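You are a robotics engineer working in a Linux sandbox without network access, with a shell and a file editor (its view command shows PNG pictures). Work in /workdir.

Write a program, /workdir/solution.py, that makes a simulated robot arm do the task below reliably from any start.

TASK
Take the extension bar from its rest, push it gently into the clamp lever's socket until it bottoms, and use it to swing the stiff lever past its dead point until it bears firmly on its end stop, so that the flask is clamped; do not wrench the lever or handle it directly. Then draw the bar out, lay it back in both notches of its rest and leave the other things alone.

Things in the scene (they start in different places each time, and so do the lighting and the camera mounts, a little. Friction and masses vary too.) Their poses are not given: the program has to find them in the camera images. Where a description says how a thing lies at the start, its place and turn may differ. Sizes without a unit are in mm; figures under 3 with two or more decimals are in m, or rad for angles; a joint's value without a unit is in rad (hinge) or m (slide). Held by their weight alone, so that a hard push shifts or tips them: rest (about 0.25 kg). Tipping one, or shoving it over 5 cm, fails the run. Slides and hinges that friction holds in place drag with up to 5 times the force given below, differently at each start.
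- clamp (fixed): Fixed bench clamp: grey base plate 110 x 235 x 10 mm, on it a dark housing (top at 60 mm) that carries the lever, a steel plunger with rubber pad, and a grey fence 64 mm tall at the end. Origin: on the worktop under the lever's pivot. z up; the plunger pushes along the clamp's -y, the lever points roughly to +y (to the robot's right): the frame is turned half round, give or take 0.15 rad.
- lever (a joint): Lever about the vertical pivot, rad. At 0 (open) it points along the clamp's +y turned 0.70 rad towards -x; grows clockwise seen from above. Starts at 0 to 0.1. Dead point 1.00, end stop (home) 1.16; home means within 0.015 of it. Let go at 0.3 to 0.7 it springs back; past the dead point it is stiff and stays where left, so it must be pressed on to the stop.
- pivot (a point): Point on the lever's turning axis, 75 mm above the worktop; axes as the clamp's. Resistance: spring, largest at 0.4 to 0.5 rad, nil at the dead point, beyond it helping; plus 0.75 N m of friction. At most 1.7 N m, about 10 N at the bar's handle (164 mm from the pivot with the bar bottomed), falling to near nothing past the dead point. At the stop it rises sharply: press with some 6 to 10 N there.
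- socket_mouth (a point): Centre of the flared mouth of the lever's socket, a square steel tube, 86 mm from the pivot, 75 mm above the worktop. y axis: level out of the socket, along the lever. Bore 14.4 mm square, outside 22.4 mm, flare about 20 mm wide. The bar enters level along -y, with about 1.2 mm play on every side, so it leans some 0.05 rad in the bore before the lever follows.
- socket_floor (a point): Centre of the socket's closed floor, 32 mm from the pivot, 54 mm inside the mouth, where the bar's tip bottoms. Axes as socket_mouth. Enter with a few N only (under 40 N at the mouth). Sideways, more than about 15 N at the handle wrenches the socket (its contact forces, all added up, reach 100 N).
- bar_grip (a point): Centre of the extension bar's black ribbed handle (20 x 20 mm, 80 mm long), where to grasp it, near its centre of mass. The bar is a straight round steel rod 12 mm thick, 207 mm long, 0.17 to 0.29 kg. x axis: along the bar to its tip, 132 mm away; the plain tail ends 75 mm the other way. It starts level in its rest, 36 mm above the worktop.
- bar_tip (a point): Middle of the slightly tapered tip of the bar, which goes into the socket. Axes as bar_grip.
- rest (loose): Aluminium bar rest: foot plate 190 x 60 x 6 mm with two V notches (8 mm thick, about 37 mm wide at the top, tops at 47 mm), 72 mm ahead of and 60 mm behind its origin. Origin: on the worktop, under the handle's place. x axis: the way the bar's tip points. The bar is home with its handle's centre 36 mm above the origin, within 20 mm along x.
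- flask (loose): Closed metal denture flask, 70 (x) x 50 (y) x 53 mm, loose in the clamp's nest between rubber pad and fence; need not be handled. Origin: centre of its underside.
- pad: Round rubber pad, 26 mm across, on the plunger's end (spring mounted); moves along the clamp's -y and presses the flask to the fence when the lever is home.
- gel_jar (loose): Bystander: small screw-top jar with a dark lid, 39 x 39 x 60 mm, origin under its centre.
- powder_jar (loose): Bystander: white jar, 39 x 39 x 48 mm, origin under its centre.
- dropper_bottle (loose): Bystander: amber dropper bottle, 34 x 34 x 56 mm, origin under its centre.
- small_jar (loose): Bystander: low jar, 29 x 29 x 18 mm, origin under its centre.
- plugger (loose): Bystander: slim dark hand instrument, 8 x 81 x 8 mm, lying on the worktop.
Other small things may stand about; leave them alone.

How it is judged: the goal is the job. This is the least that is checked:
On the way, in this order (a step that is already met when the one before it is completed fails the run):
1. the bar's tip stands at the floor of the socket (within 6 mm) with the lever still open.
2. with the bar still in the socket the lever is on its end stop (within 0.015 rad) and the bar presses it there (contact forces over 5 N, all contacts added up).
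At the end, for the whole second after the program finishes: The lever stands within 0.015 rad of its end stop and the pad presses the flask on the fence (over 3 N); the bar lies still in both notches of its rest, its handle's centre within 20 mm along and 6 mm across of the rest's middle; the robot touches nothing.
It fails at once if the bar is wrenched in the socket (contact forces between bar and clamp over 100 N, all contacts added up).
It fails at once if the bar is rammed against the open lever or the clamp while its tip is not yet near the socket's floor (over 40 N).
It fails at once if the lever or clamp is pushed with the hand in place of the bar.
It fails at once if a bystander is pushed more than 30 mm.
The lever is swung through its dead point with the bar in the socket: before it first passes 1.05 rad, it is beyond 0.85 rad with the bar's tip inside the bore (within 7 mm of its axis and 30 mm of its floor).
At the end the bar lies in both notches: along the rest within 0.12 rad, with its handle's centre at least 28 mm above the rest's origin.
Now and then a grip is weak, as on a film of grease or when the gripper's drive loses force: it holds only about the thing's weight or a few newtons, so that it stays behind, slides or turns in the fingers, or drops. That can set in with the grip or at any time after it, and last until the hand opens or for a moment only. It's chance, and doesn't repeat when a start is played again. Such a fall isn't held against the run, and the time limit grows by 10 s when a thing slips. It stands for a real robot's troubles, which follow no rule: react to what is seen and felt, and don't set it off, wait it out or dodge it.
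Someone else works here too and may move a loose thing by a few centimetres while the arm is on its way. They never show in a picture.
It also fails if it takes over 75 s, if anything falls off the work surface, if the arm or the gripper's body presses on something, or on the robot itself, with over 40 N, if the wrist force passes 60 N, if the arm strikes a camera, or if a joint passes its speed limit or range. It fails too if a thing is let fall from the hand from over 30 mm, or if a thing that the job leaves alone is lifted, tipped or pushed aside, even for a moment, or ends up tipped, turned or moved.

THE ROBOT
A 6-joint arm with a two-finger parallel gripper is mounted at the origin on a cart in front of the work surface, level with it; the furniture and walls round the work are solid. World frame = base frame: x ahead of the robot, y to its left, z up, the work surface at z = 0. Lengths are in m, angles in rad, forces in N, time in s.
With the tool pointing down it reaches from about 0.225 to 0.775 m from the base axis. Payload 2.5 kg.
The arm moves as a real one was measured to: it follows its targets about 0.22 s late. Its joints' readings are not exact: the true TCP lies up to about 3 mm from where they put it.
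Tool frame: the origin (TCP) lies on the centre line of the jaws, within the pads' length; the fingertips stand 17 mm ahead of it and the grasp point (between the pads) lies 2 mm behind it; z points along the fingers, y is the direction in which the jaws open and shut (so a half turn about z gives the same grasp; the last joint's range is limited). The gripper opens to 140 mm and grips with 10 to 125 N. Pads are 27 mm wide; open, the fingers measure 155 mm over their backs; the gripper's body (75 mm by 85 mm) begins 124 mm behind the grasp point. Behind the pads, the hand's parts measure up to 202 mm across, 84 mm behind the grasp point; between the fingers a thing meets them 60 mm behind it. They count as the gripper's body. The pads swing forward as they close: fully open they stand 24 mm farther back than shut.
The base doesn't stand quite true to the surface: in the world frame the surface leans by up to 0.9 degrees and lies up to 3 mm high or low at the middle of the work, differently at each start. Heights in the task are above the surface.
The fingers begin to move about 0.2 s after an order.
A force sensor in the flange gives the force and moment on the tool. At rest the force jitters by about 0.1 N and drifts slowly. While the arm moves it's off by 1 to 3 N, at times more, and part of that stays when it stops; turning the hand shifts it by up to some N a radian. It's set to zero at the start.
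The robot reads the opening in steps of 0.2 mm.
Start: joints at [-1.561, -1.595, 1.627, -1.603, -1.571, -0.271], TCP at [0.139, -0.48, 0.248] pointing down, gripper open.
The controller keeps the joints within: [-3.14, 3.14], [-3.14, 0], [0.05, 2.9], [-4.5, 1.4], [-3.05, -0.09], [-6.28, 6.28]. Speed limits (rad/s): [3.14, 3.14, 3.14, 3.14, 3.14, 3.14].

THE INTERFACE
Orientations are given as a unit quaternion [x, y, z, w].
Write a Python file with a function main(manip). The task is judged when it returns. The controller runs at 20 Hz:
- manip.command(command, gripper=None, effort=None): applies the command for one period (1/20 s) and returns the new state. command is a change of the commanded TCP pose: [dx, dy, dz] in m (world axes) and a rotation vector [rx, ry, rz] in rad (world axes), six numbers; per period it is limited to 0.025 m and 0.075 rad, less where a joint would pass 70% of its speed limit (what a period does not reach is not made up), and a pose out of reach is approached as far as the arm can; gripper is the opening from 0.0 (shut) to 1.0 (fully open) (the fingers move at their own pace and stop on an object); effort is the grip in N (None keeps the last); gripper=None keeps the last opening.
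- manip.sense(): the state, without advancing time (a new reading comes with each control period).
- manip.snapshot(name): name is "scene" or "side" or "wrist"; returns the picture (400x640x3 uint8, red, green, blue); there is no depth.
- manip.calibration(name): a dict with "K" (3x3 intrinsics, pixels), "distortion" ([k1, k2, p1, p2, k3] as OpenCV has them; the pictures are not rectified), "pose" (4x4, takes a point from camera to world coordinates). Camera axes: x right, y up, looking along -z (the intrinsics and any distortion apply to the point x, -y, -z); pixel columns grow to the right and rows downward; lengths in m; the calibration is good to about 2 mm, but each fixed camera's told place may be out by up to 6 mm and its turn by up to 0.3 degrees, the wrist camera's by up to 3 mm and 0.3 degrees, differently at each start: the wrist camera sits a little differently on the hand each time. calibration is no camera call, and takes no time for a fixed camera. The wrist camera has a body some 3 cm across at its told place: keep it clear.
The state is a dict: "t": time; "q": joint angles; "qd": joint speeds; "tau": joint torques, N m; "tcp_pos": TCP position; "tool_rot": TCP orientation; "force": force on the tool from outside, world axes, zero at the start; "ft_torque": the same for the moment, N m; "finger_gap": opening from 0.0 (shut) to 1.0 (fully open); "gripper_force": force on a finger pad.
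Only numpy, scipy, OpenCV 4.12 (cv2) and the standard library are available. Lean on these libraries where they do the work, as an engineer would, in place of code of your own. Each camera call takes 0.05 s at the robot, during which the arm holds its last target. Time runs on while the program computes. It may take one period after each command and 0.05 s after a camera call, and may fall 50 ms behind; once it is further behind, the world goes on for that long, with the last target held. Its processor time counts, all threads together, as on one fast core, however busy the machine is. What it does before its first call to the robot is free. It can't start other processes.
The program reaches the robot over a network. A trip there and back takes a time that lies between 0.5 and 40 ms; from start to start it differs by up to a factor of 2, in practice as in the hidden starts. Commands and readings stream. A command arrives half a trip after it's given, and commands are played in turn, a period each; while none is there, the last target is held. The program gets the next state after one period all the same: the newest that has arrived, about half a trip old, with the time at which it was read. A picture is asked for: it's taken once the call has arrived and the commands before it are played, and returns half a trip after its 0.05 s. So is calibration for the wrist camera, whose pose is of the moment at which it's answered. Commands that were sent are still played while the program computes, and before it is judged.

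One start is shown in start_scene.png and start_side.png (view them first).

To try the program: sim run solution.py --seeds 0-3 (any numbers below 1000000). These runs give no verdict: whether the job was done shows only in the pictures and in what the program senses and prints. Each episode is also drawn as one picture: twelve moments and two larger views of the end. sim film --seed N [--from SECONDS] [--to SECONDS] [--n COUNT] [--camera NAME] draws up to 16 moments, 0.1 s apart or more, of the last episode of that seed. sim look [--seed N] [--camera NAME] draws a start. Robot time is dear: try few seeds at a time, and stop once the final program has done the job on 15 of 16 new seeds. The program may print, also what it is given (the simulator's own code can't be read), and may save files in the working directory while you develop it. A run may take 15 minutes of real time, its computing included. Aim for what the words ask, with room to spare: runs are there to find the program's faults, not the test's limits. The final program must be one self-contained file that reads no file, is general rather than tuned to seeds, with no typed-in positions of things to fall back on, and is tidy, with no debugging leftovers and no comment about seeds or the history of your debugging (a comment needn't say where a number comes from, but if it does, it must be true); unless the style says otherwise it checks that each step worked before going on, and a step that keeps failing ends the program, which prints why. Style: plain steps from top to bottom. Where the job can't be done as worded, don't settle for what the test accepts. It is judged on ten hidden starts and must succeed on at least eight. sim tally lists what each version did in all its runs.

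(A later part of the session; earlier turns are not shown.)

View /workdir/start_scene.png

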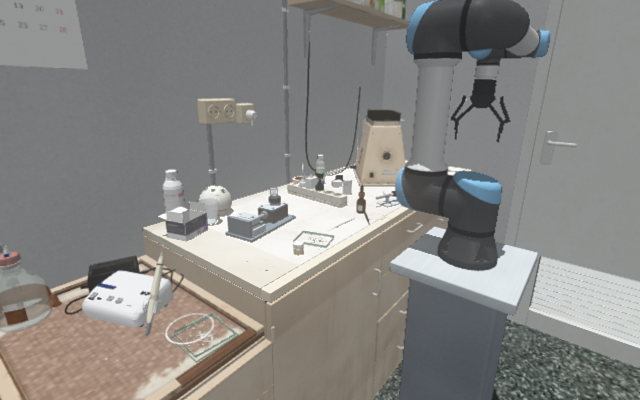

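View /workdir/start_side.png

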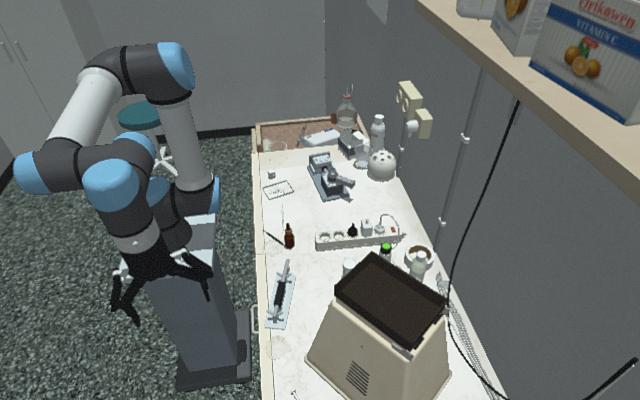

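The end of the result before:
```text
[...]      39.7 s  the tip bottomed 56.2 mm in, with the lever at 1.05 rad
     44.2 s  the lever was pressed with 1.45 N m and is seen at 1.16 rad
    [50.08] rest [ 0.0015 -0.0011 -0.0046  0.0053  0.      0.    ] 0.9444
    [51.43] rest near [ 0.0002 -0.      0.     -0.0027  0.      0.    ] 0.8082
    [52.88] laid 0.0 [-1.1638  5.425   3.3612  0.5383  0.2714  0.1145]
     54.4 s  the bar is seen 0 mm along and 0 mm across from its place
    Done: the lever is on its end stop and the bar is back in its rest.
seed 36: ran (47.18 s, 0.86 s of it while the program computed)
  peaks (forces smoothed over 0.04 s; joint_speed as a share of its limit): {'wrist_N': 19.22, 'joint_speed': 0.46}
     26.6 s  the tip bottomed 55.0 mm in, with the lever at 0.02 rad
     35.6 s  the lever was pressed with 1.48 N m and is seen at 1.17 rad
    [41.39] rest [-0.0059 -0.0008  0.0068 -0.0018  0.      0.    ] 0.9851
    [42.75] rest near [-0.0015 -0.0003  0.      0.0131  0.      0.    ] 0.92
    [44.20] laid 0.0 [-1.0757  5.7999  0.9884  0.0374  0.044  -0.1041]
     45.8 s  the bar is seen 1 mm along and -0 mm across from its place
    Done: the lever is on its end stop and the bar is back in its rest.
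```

```bash
cd /workdir; wc -l head.py vision.py robot.py job.py; cat head.py robot.py; cat job.py
```

```bash
cd /workdir; cat d/log3.txt | cut -c1-220 | head -330
```

```text
    5 head.py
  286 vision.py
  150 robot.py
  677 job.py
 1118 total
"""Clamp a flask: swing the clamp's lever home with the extension bar, then put the bar back.

Things are found by fitting edge models to the wrist camera's pictures. In the socket the arm
yields to the wrist's force readings. main(), at the bottom, lists the steps.
"""


# ---------------------------------------------------------------- the arm

PERIOD = 0.05
FULL_GAP, OPEN_GAP = 0.140, 0.044
GRIP_FORCE, FULL_GRIP_FORCE = 80.0, 125.0
FLANGE = 0.300          # from the TCP up to the force sensor
WEIGHT_MOMENT = 2.65    # N m at the sensor per unit sine of tilt, from the weight of hand and bar
YAW_RANGE = (-2.2, 4.9)  # headings of the hand that keep the last joint inside its range


class Failure(Exception):
    """A step that cannot be completed."""


class Slip(Exception):
    """The hand no longer has the bar firmly where it took it."""


class Arm:
    """The robot. Its hand frame is the tool frame turned over: z up, the camera on the +x side."""

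    def __init__(self, manip):
        self.manip = manip
        self.lens = manip.calibration("wrist")
        self.state = manip.sense()
        self.mount = inv(self.hand) @ self.lens["pose"]
        self.target = self.hand
        self.yaw = heading(self.target)
        self.zero = np.zeros(6)
        self.grip = None        # the bar's pose in the hand frame while it is held
        self.firm = False       # whether that grip is trusted
        self.taken_at = None    # the hand's pose at the pick-up, until the bar is lifted clear

    @property
    def hand(self):
        pose = frame(*self.state["tcp_pos"])
        pose[:3, :3] = Rotation.from_quat(self.state["tool_rot"]).as_matrix() @ np.diag([1, -1, -1])
        return pose

    @property
    def gap(self):
        return self.state["finger_gap"] * FULL_GAP

    def say(self, news):
        print(f"{self.state['t']:5.1f} s  {news}")

    def step(self, target, gap=None, effort=None):
        turn = Rotation.from_matrix(target[:3, :3] @ self.target[:3, :3].T).as_rotvec()
        self.state = self.manip.command(np.r_[target[:3, 3] - self.target[:3, 3], turn],
                                        None if gap is None else gap / FULL_GAP, effort)
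        self.yaw += wrap(heading(target) - heading(self.target))
        self.target = target

    def wait(self, seconds, gap=None, effort=None):
        for _ in range(round(seconds / PERIOD)):
            self.step(self.target, gap, effort)

    def settle(self):
        for _ in range(14):
            error = np.linalg.norm(self.hand[:3, 3] - self.target[:3, 3])
            if error < 0.5 * MM and np.abs(self.state["qd"]).max() < 0.008:
                return
            self.step(self.target)
        if error > 0.01:
            raise Failure(f"the arm cannot reach {self.target[:3, 3].round(3)}")

    def path(self, goal, speed):
        """The hand's poses, one for each period, of a straight move with soft ends."""
        start = coords(self.target)
        change = coords(goal) - start
        change[3] = wrap(change[3])
        if not YAW_RANGE[0] < self.yaw + change[3] < YAW_RANGE[1]:
            change[3] -= np.sign(change[3]) * 2 * np.pi
        cruise = max(np.linalg.norm(change[:3]) / speed, np.linalg.norm(change[3:]) / 1.3)
        ramp = np.hanning(11 if speed > 0.16 else 7)[1:-1]
        rate = np.convolve(np.ones(int(cruise / PERIOD) + 1), ramp)
        return [frame(*(start + share * change)) for share in np.cumsum(rate) / rate.sum()]

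    def move(self, goal, speed=0.45, settle=True):
        for pose in self.path(goal, speed):
            self.step(pose)
        if settle:
            self.settle()

    def feel_down(self, goal, speed, force, moment):
        """Move to goal, but stop on touching something. Returns whether goal was reached."""
        before = self.reading()
        for pose in self.path(goal, speed) + [goal] * 4:
            self.step(pose)
            change = self.reading() - before
            if change[2] > force or np.linalg.norm(change[3:5]) > moment:
                self.step(self.hand)
                return False
        return True

    def open(self):
        self.grip, self.firm, self.taken_at = None, False, None
        self.wait(0.3, OPEN_GAP, GRIP_FORCE)
        for _ in range(30):
            if self.gap > OPEN_GAP - 3 * MM:
                return
            self.step(self.target)
        raise Failure("the fingers do not open")

    def close(self):
        self.wait(0.4, 0.0, GRIP_FORCE)
        for _ in range(16):
            if self.state["gripper_force"] > 0.9 * GRIP_FORCE:
                break
            self.step(self.target)
        self.wait(0.1)

    def reading(self):
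        """Force and moment at the sensor in world axes, without the moment of the tilted weight."""
        weight = WEIGHT_MOMENT * np.cross(self.hand[:3, 2], [0, 0, 1])
        return np.r_[self.state["force"], self.state["ft_torque"] - weight]

    def tare(self):
        readings = []
        for _ in range(3):
            self.step(self.target)
            readings.append(self.reading())
        self.zero = np.mean(readings, axis=0)

    def load(self, point):
        """What the socket does to the bar: force along, across and up, and twist about point.

        The level forces are worked out from the moments, which are far steadier than the forces.
        """
        level = frame(yaw=heading(self.hand))[:3, :3]
        force, moment = (self.reading() - self.zero).reshape(2, 3) @ level
        reach = (point - apply(self.hand, [0, 0, FLANGE])) @ level
        along = (moment[1] + reach[0] * force[2]) / reach[2]
        across = -moment[0] / reach[2]
        return np.array([along, across, force[2], moment[2] - reach[0] * across + reach[1] * along])

    def look(self):
        """A wrist picture. Its hand attribute is the hand's pose at the time."""
        image = self.manip.snapshot("wrist")
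        self.state = self.manip.sense()
        view = View(image, dict(self.lens, pose=self.hand @ self.mount))
        view.hand = self.hand
        half = self.gap / 2 / MM
        for side in (1, -1):
            view.hide(view.hand, (-17, 17), (side * (half - 4), side * (half + 14)), (-20, 25))
            view.hide(view.hand, (-17, 17), (side * (half - 4), side * (half + 40)), (25, 50))
            view.hide(view.hand, (-22, 22), (side * 10, side * (half + 45)), (50, 110))
        return view


# ---------------------------------------------------------------- the things

TIP, HANDLE_FRONT = 0.132, 0.040    # along the bar from the handle's centre
PAD = np.array([0.012, 0, 0.006])   # the TCP in the bar's frame: high, so that the fingertips pass
                                    # over the jars, and forward, so that the camera sees the tip
HOME = frame(z=0.036)               # the bar in the rest's frame
FRONT_NOTCH, REAR_NOTCH = 0.072, -0.060
MOUTH, THROAT, SOCKET_DEPTH = 0.086, 0.078, 0.054
BORE_HEIGHT = 0.0757                # above the fitted lever model's origin
OPEN_HEADING, END_STOP = np.pi / 2 + 0.70, 1.16
PRESS_TORQUE = 1.3                  # about 8 N at the handle
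STAND_OFF = -0.009                  # tip depth at which the bar is clear of the flare
HOLDS_ITSELF = 0.020                # tip depth from which the socket carries the bar alone
SHALLOW = 0.024                     # least tip depth at which the lever is swung
LOOK_HEIGHT, TRAVEL_HEIGHT = 0.28, 0.145
EMPTY_GAP, LIGHT_GAP = 0.008, 0.0192    # finger gaps: no bar in them; just holding the handle
ANY_HANG = np.arange(-0.6, 1.6, 0.1)    # pitches at which a slipped bar may hang in the fingers


def dead_band(value, band):
    return value - np.clip(value, -band, band)


def level(pose):
    return frame(*coords(pose)[:4])


def raised(pose, height):
    """The level pose at the given height above or below pose."""
    return frame(*pose[:2, 3], height, heading(pose))


def play(depth):
    """The angle through which the bar can tilt or lean in the bore, either way."""
    return min(2.4 * MM / max(depth - 11.5 * MM, MM), 0.23)


def free_play(depth):
    return play(depth) - 0.022


def bar_in_socket(lever, depth, lean=0.0, tilt=None):
    """The bar's pose with its tip at depth, by default with the tail as high as the bore allows.

    lean (-1 to 1) is the share of the free play by which the tail is swung anticlockwise.
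    """
    tilt = free_play(depth) if tilt is None else tilt
    middle = min(depth - 3.5 * MM, (depth + 4.5 * MM) / 2)
    return (lever @ frame(MOUTH - middle, 0, BORE_HEIGHT - 2 * MM * tilt, np.pi + lean * free_play(depth), tilt)
            @ frame(depth - middle - TIP))


def strip_posts():
    """What on the power strip stands higher than the bar's tail: (x, y, top) of upright posts."""
    adaptor = [(x, y, 86) for x in np.linspace(-17, 17, 8) for y in np.linspace(-26, 26, 11)]
    plug = [(46 + radius * np.cos(a), radius * np.sin(a), top)
            for radius, top in ((11, 76), (7, 88), (4, 131)) for a in np.arange(0, 6.2, 0.5)]
    cable = [(x + side, y + side, 131) for side in (-3, 3) for x, y in np.linspace((48, -2), (90, -38), 12)]
    return MM * np.array(adaptor + plug + cable)


class Clamp:
    """What is known of the clamp, of what stands behind it, and of the bar's place in its socket."""

    def __init__(self, housing, lever, posts):
        self.housing, self.lever, self.posts = housing, lever, posts
        self.depth = None   # of the bar's tip, from the mouth; None while the bar is elsewhere
        self.lean = self.tilt = 0.0
        self.shut = False

    @property
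    def angle(self):
        return wrap(OPEN_HEADING - heading(inv(self.housing) @ self.lever))

    @property
    def bar(self):
        return bar_in_socket(self.lever, self.depth, self.lean, self.tilt)

    def point(self, radius):
        return apply(self.lever, [radius, 0, BORE_HEIGHT])

    def room(self, angle, depths, lean):
        """The least gap between the posts and the rod, handle or fingertips at these depths."""
        least = 0.05
        lever = self.lever @ frame(yaw=self.angle - angle)
        for depth in depths:
            bar = bar_in_socket(lever, depth, lean)
            x, y, z = apply(inv(level(bar)), self.posts).T / MM
            x /= bar[2, 2]
            z -= x * bar[2, 0]
            for back, front, width, below in ((-75, 132, 6, 6), (-40, 40, 10.5, 10.5), (-2, 26, 22, 11)):
                gaps = np.max([back - x, x - front, np.abs(y) - width, -below - z], axis=0)
                least = gaps.min(initial=least / MM) * MM
        return least


# ---------------------------------------------------------------- finding things

def search_bench(arm, model, height, spots, yaws):
    """Look down from one spot (x, y, hand's heading) after another. Returns the pose, or None."""
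    for x, y, yaw in spots:
        arm.move(frame(x, y, LOOK_HEIGHT, yaw))
        view = arm.look()
        pose, score = find(view, model, (*view.eye[:2], height), 0.17, yaws)
        D('search', model.__name__, coords(pose), score)
        if score > 0.7:
            return pose
    return None


def find_bar(arm, spots, height, yaws):
    bar = search_bench(arm, bar_edges, height, spots, yaws)
    if bar is None:
        raise Failure("the bar is nowhere to be seen")
    return bar


def find_fallen_bar(arm, near):
    """Search the bench round the pose near for the bar, however it lies."""
    arm.move(raised(arm.target, max(arm.target[2, 3], TRAVEL_HEIGHT)), settle=False)
    x, y = np.clip(near[0, 3], 0.36, 0.64), max(near[1, 3] - 0.07, -0.34)
    spots = [(x, y, np.pi / 2), (x, y + 0.13, np.pi / 2), (min(x, 0.5), max(y - 0.13, -0.36), np.pi / 2),
             (0.36, -0.15, 0.0), (0.56, -0.05, 0.0)]
    return find_bar(arm, spots, 0.02, np.arange(0, 2 * np.pi, 0.06))


def survey_clamp(arm):
    """Find the power strip and the clamp, then measure the clamp from both sides of its lever."""
    strip = search_bench(arm, strip_edges, 0.0, [(0.62, -0.21, np.pi / 2)], np.arange(-0.5, 0.5, 0.06))
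    housing = search_bench(arm, housing_edges, 0.0, [(0.54, y, np.pi / 2) for y in (0.11, 0.0, 0.22)],
                           np.pi + np.arange(-0.9, 0.9, 0.06))
    if housing is None:
        raise Failure("the clamp is nowhere to be seen")
    for _ in range(2):
        views = []
        for side in (0.038, -0.072):
            arm.move(housing @ frame(yaw=OPEN_HEADING - 0.05) @ frame(0.117, side, 0.125, np.pi))
            views.append(arm.look())
        housing, _ = fit(views, housing_edges, housing, (0.005, 0.005, 0.01, 0.05, 0, 0))
        lever, score = best(fit(views, lever_edges, housing @ frame(yaw=OPEN_HEADING - angle),
                                (0.002, 0.002, 0.003, 0.05, 0, 0)) for angle in (0.0, 0.05, 0.1))
        D('lever', coords(lever), score, Clamp(housing, lever, 0).angle)
        if score > 0.65:
            posts = np.empty((0, 3)) if strip is None else apply(raised(strip, lever[2, 3]), strip_posts())
            return Clamp(housing, lever, posts)
    raise Failure("the lever cannot be made out")


def sight_lever(view, clamp, spread):
    """Correct the lever's pose, up to spread rad off, from a picture taken over the bar in its socket."""
    guess = max((clamp.lever @ frame(yaw=turn) for turn in np.arange(-spread, spread + 0.001, 0.015)),
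                key=lambda pose: support([view], lever_edges, pose, 2))
    lever, score = fit([view], lever_edges, guess, (0.002, 0.003, 0, 0.03, 0, 0), (7, 4, 2))
    D('sight lever', coords(inv(clamp.lever) @ lever), score, Clamp(clamp.housing, lever, 0).angle)
    if score > 0.4:
        clamp.lever = lever


def look_past_bar(arm):
    view = arm.look()
    view.hide(view.hand @ arm.grip, (-80, 134), (-8, 8), (-6, 6))
    return view


def find_rest(arm, rest):
    """Hover over the rest with the bar, and follow it if it has been moved."""
    height = TRAVEL_HEIGHT + 0.1 * abs(arm.grip[2, 0])
    lift(arm, height)
    for _ in range(3):
        for back, aside in ((0, 0), (0.02, 0.05), (0, -0.025)):
            carry(arm, rest @ frame(-back, aside, height))
            view = look_past_bar(arm)
            yaws = heading(rest) + np.arange(-0.6, 0.6, 0.04)
            seen, score = best([fit([view], rest_edges, rest, (0.005, 0.005, 0.003, 0.05, 0, 0)),
                                find(view, rest_edges, rest[:3, 3], 0.07, yaws)])
            D('rest', coords(inv(rest) @ seen), score)
            moved = np.linalg.norm(seen[:2, 3] - rest[:2, 3]) > 0.012
            if score > (0.68 if moved else 0.5):
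                break
        else:
            break
        rest, _ = fit([view], rest_edges, raised(seen, rest[2, 3]), (0.005, 0.005, 0, 0.05, 0, 0))
        if not moved:
            return rest
    raise Failure("the rest cannot be made out")


# ---------------------------------------------------------------- holding the bar

def turned_in_fingers(grip, pitch, slide=0.0):
    pivot = frame(z=-PAD[2])
    return pivot @ frame(pitch=pitch) @ frame(slide) @ inv(pivot) @ grip
< truncated lines 355-507 >
...if score > 0.45 and np.linalg.norm(seen[:3, 3] - rest[:3, 3]) < 4 * MM:
            rest = seen
            break
        if attempt and np.linalg.norm(before[:3, 3] - rest[:3, 3]) < 3 * MM:
            break   # hard to see from close by, but twice seen in this place from above
    else:
        raise Failure("the rest is not where it was just seen")
    if abs(hang) > 0.04:
        arm.wait(0.3, LIGHT_GAP)
    else:
        path = path[-1:]
    for pose in path:
        if not arm.feel_down(rest @ HOME @ pose, 0.025, 6.5, 0.9):
            break
    D('laid', arm.target[2, 3] - (rest @ HOME @ path[-1])[2, 3], arm.reading())
    arm.open()
    arm.move(raised(arm.target, rest[2, 3] + 0.105), 0.15)
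    return rest


def lies_home(arm, rest):
    """Whether the bar, seen from above, lies in both notches in the middle of the rest."""
    view = arm.look()
    rest, _ = fit([view], rest_edges, rest, (0.003, 0.003, 0, 0.02, 0, 0))
    bar, score = find(view, bar_edges, (rest @ HOME)[:3, 3], 0.03, heading(rest) + np.arange(-0.2, 0.21, 0.04))
    offset = coords(inv(rest @ HOME) @ bar)
    D('home', offset, score)
    arm.say(f"the bar is seen {offset[0] / MM:.0f} mm along and {offset[1] / MM:.0f} mm across from its place")
    return score > 0.6 and np.all(np.abs(offset[:4]) < (0.015, 0.005, 0.010, 0.08))


# ---------------------------------------------------------------- in the socket

def slide_bar(arm, clamp, goal):
    """Slide the bar along the bore to the depth goal. Returns False if it is held up on the way.

    The tail is kept as high as the bore allows, to pass over whatever stands behind the socket,
    and the hand yields sideways and in height.
    """
    way = np.sign(goal - clamp.depth)
    before = arm.load(clamp.point(THROAT)) * [1, 1, 0, 0]
    allowed = 3.5 + min(abs(before[1]), 4.0)    # a lever that leans on the bar adds friction
    stalled = 0
    for count in range(1, 400):
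        along, across, up, _ = arm.load(clamp.point(THROAT)) - before
        strain = -way * along / allowed
        stalled = stalled + 1 if strain > 1 else 0
        near_floor = way > 0 and clamp.depth > SOCKET_DEPTH - 3 * MM
        if count % 10 == 0: D('slide', clamp.depth, clamp.tilt, np.array([along, across, up]), clamp.lever[2, 3])
        if stalled > (2 if near_floor else 40):
            return False
        if abs(goal - clamp.depth) < 0.01 * MM:
            return True
        speed = 0.028 if way < 0 else 0.005 if near_floor else 0.016 if clamp.depth < 0.022 else 0.020
        if free_play(clamp.depth) - clamp.tilt < 0.03:
            advance = speed * PERIOD * np.clip(1.1 - 0.7 * strain, -0.2, 1)
            clamp.depth += way * min(advance, abs(goal - clamp.depth))
        clamp.tilt += np.clip(free_play(clamp.depth) - clamp.tilt, -0.03, 0.02)
        give = 0.35 * MM * PERIOD * np.array([-dead_band(across, 0.5), dead_band(up, 1.0)])
        clamp.lever = clamp.lever @ frame(0, *give)
        arm.step(clamp.bar @ inv(arm.grip))
        if clamp.depth > HOLDS_ITSELF + 0.008:
            feel_grip(arm)
        if count % (12 if way > 0 else 7) == 0:
            check_grip(arm, in_socket=True)
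    return False


def approach_socket(arm, clamp, lean):
    """Bring the tip down in front of the mouth. Returns False if the tail lands on something."""
    ready = bar_in_socket(clamp.lever, STAND_OFF, lean) @ inv(arm.grip)
    lift(arm, TRAVEL_HEIGHT)
    carry(arm, frame(z=0.055) @ ready, settle=False)
    carry(arm, frame(z=0.026) @ ready, 0.1)
    if not arm.feel_down(ready, 0.03, 6.0, 0.2):
        D('tail landed', arm.target[2, 3] - ready[2, 3])
        return False
    arm.tare()
    check_grip(arm)
    clamp.depth, clamp.lean, clamp.tilt = STAND_OFF, lean, free_play(STAND_OFF)
    return True


def push_to_floor(arm, clamp):
    """Push the bar in until its tip is felt to bottom. Returns False if it is held up before."""
    if slide_bar(arm, clamp, SOCKET_DEPTH + 0.007):
        raise Slip("the tip met no floor")
    check_grip(arm, in_socket=True)
    D('bottom', clamp.depth)
    if clamp.depth < SOCKET_DEPTH - 3 * MM:
        return False
    arm.say(f"the tip bottomed {clamp.depth / MM:.1f} mm in, with the lever at {clamp.angle:.2f} rad")
    clamp.depth -= 1.5 * MM
    arm.move(clamp.bar @ inv(arm.grip), 0.01, settle=False)
    return True


def insert_bar(arm, clamp):
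    """Bottom the bar in the socket, leaning it the way that leaves its tail the most room."""
    depths = np.arange(STAND_OFF, SOCKET_DEPTH, 0.003)
    leans = sorted(np.linspace(-1, 1, 9),
                   key=lambda lean: abs(lean) * MM - min(clamp.room(clamp.angle, depths, lean), 5 * MM))
    D('leans', leans[0], clamp.room(clamp.angle, depths, leans[0]))
    for lean in (leans[0], 1.0, -1.0):
        if clamp.depth is None and not approach_socket(arm, clamp, lean):
            continue
        if push_to_floor(arm, clamp):
            return
        missed_mouth = clamp.depth < 0.012
        draw_out(arm, clamp)
        if missed_mouth:
            raise Slip("the tip misses the mouth, so the bar is askew in the fingers")
    raise Failure("the bar does not go into the socket")


def turn_lever(arm, clamp, goal):
    """Swing the lever to the angle goal. If that is the end stop, press it on to the stop."""
    engaged = clamp.depth - 11.5 * MM
    shallow = engaged < 0.03
    arm.wait(PERIOD, 0.0, FULL_GRIP_FORCE if shallow else GRIP_FORCE)
    # aim points from the pivot at the hand, which is turned off that line by skew.
    lean = clamp.lean * free_play(clamp.depth)
    aim, skew = clamp.lever @ frame(yaw=0.62 * lean), 0.38 * lean
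    clamp.lean = 0.0
    rate, least = 0.0, np.inf
    for count in range(1, 500):
        along, across, up, torque = arm.load(clamp.point(0))
        # Skewing the hand so that the push acts close to the throat spares the socket.
        twist = arm.load(clamp.point(THROAT + 0.9 * (engaged - 0.012)))[3]
        if count % 10 == 0: D('swing', clamp.angle, skew, np.array([along, across, up, torque, twist]), clamp.depth, arm.gap)
        if abs(across) > 38 or twist > 0.9 or clamp.angle > END_STOP + 0.1:
            arm.step(arm.hand)
            raise Failure("the lever does not swing as it should")
        rate = min(rate + 0.025, np.clip(2.5 * (goal - 0.01 - clamp.angle), 0.04, 0.25),
                   0.25 * np.clip(1.5 - abs(twist) / (11 * engaged), 0.1, 1))
        if goal < END_STOP:
            if clamp.angle >= goal:
                break
        elif clamp.angle > END_STOP - 0.06:
            least = min(least, torque)
            shortfall = max(PRESS_TORQUE, least + 0.45) - torque
            if shortfall < 0:
                break
            rate = min(rate, 0.045 * (shortfall + 0.15))
        skew += 0.13 * PERIOD * dead_band(twist, 0.03)
        if shallow:
            # Keep ahead of the fingers' give, so that only the throat bears and the tip stays free.
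            skew += PERIOD * np.clip(4 * (0.0032 * abs(across) - skew), 0, 0.15)
        give = 0.35 * MM * PERIOD * np.array([0 if shallow else -dead_band(along, 2.0), 0, dead_band(up, 1.5)])
        aim = aim @ frame(*give, yaw=-rate * PERIOD)
        arm.step(frame(*(coords(bar_in_socket(aim, clamp.depth) @ inv(arm.grip)) + [0, 0, 0, skew, 0, 0])))
        # The lever trails the hand by the play and by the fingers' spring.
        trail = 0.13 - 1.2 * skew if shallow else 0.085
        clamp.lever = aim @ frame(yaw=min(trail, wrap(heading(clamp.lever) - heading(aim))))
        feel_grip(arm)
        if count % 20 == 0 and not shallow:
            check_grip(arm, in_socket=True)
    else:
        raise Failure("the lever never got there")
    arm.wait(0.3)
    D('turned', clamp.angle, arm.load(clamp.point(0))[3])


def unload(arm, clamp, lean=0.0):
    """Line the bar up with the socket as the camera sees it, so that it no longer presses."""
    clamp.lean = lean
    for spread in (0.06, 0.0):
        sight_lever(arm.look(), clamp, spread)
        clamp.depth = MOUTH - apply(inv(clamp.lever) @ arm.hand @ arm.grip, [TIP, 0, 0])[0]
        arm.move(clamp.bar @ inv(arm.grip), 0.04)
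    D('unloaded', clamp.depth, arm.load(clamp.point(0)), arm.state['gripper_force'])


def plan_detour(clamp):
    """None if the tail can swing freely. Otherwise how to draw it back and lift it over the posts:
    the lever's angle and the lean for drawing back, the depth, and the angle for bottoming again.
    """
    angles = np.arange(clamp.angle, END_STOP, 0.01)
    blocked = [a for a in angles if clamp.room(a, [SOCKET_DEPTH], -1.6) < 2 * MM]
    if not blocked:
        return None
    depths = np.arange(SHALLOW, SOCKET_DEPTH + MM, 0.003)
    end = next((a for a in angles if a > blocked[-1] and clamp.room(a, depths, 0) > 4 * MM), None)
    if end is None:
        raise Failure("the power strip leaves the bar no room to swing")

    def room(start, lean, depth):
        return min([clamp.room(start, depths[depths >= depth], lean)]
                   + [clamp.room(start, [depth], taken_up) for taken_up in np.arange(lean, -1, -0.2)]
                   + [clamp.room(a, [depth], -1) for a in np.arange(start, end, 0.04)])

    starts = [angles[0]] + [a for a in angles[1:] if -0.05 < a - blocked[0] < 0.005]
    start, lean, depth = max(itertools.product(starts, (0, -0.5, -0.75, -1), depths[:3]),
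                             key=lambda way: min(room(*way), 3 * MM) + 0.02 * way[2] - MM * (way[0] > angles[0]))
    D('detour', clamp.angle, blocked[0], blocked[-1], start, lean, depth, end, room(start, lean, depth))
    return start, lean, depth, end + 0.04


def swing_lever(arm, clamp):
    """Swing the lever over its dead point and press it on its end stop."""
    detour = plan_detour(clamp)
    if detour:
        start, lean, depth, end = detour
        arm.say(f"drawing back to {depth / MM:.0f} mm from {start:.2f} to {end:.2f} rad, to pass the power strip")
        if start > clamp.angle + 0.005:
            turn_lever(arm, clamp, start)
            unload(arm, clamp, lean)
        else:
            clamp.lean = lean
            arm.move(clamp.bar @ inv(arm.grip), 0.04)
        if not slide_bar(arm, clamp, depth) and clamp.depth > depth + 3 * MM:
            raise Failure("the bar cannot be drawn back to pass the power strip")
        turn_lever(arm, clamp, end)
        unload(arm, clamp)
        if not push_to_floor(arm, clamp):
            raise Failure("the bar does not bottom again")
    turn_lever(arm, clamp, END_STOP)
    torque = arm.load(clamp.point(0))[3]
    unload(arm, clamp)
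    arm.say(f"the lever was pressed with {torque:.2f} N m and is seen at {clamp.angle:.2f} rad")
    if abs(clamp.angle - END_STOP) > 0.05:
        raise Failure(f"the lever stands at {clamp.angle:.2f} rad, not on its end stop")
    clamp.shut = True


def draw_out(arm, clamp):
    """Draw the bar out of the socket and lift it clear."""
    if not slide_bar(arm, clamp, STAND_OFF):
        raise Slip("the bar sticks in the socket")
    arm.settle()
    check_grip(arm, in_socket=True)
    clamp.depth = None
    carry(arm, frame(z=0.055) @ arm.target, 0.15, settle=False)


def regrip_in_socket(arm, clamp):
    """Let the socket carry the bar, which then droops, while the hand opens and takes it anew."""
    grip = frame(-PAD[0], arm.grip[1, 3], -PAD[2], heading(arm.grip))
    sight_lever(arm.look(), clamp, 0.18)
    clamp.lean, clamp.tilt = 0.0, 0.008 - play(clamp.depth + 0.006)
    arm.feel_down(clamp.bar @ inv(arm.grip), 0.03, 6.0, np.inf)
    arm.open()
    view = arm.look()
    sight_lever(view, clamp, 0.12)
    clamp.depth = min(clamp.depth + handle_shift(view, clamp.bar, clamp.depth), SOCKET_DEPTH + MM)
    clamp.tilt = -play(clamp.depth)
    arm.move(clamp.bar @ inv(grip), 0.06)
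    arm.close()
    view = arm.look()
    arm.grip, arm.firm = grip @ frame(handle_shift(view, view.hand @ grip, clamp.depth)), True
    D('regrip', clamp.depth, coords(arm.grip), arm.gap)
    feel_grip(arm)


# ---------------------------------------------------------------- the job

def recover(arm, clamp, rest, bar):
    """After a slip, take the bar anew in the socket, or else get it out of the hand.

    bar is where it was last picked up. Returns the rest's pose and where the bar lies now.
    """
    arm.wait(0.4)
    if clamp.depth is not None:
        if arm.gap > EMPTY_GAP:
            view = arm.look()
            slid = handle_shift(view, view.hand @ arm.grip, clamp.depth)
            D('slid', slid, clamp.depth)
            clamp.depth += slid
            arm.grip = arm.grip @ frame(slid)
        if clamp.depth > HOLDS_ITSELF:
            regrip_in_socket(arm, clamp)
            return rest, bar
        arm.move(arm.target @ frame(STAND_OFF - clamp.depth), 0.03)
        clamp.depth = None
    if arm.taken_at is not None:
        if arm.gap > EMPTY_GAP:
            arm.feel_down(arm.taken_at, 0.05, 8.0, 1.0)
        arm.open()
        arm.move(raised(arm.target, bar[2, 3] + 0.075), 0.15, settle=False)
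        return rest, bar
    if arm.gap > EMPTY_GAP:
        arm.grip, score = locate_in_hand(arm.look(), arm.grip, ANY_HANG)
        D('in hand', coords(arm.grip), score)
        rest = lay_down(arm, rest)
        return rest, rest @ HOME
    near = arm.hand
    arm.open()
    return rest, find_fallen_bar(arm, near)


def clamp_flask(arm):
    arm.step(arm.target, OPEN_GAP)
    bar = find_bar(arm, [(0.345, y, 0.0) for y in (-0.31, -0.15)], HOME[2, 3], np.pi / 2 + np.arange(-0.9, 0.9, 0.05))
    clamp = survey_clamp(arm)
    arm.move(raised(arm.target, 0.17), settle=False)
    arm.move(raised(bar, 0.17) @ frame(0.05, 0.07), settle=False)
    rest = None
    # After a slip the loop takes up the job where it was broken off.
    for _ in range(8):
        try:
            if arm.grip is not None and not arm.firm:
                rest, bar = recover(arm, clamp, rest, bar)
                if clamp.shut and arm.grip is None and lies_home(arm, rest):
                    return
            if arm.grip is None:
                bar = reach_for_bar(arm, bar)
                if rest is None:
                    rest = level(bar) @ inv(HOME)
                close_on(arm, bar)
            if not clamp.shut:
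                insert_bar(arm, clamp)
                swing_lever(arm, clamp)
            if clamp.depth is not None:
                draw_out(arm, clamp)
            rest = lay_down(arm, rest)
            if lies_home(arm, rest):
                return
            arm.say("the bar does not lie right in its rest: taking it up again")
            bar = rest @ HOME
        except Slip as why:
            arm.say(f"slip: {why}")
            arm.firm = False
    raise Failure("the bar keeps slipping or will not lie in its rest")


def main(manip):
    try:
        clamp_flask(Arm(manip))
        print("Done: the lever is on its end stop and the bar is back in its rest.")
    except Failure as why:
        print(f"Stopped: {why}.")
```

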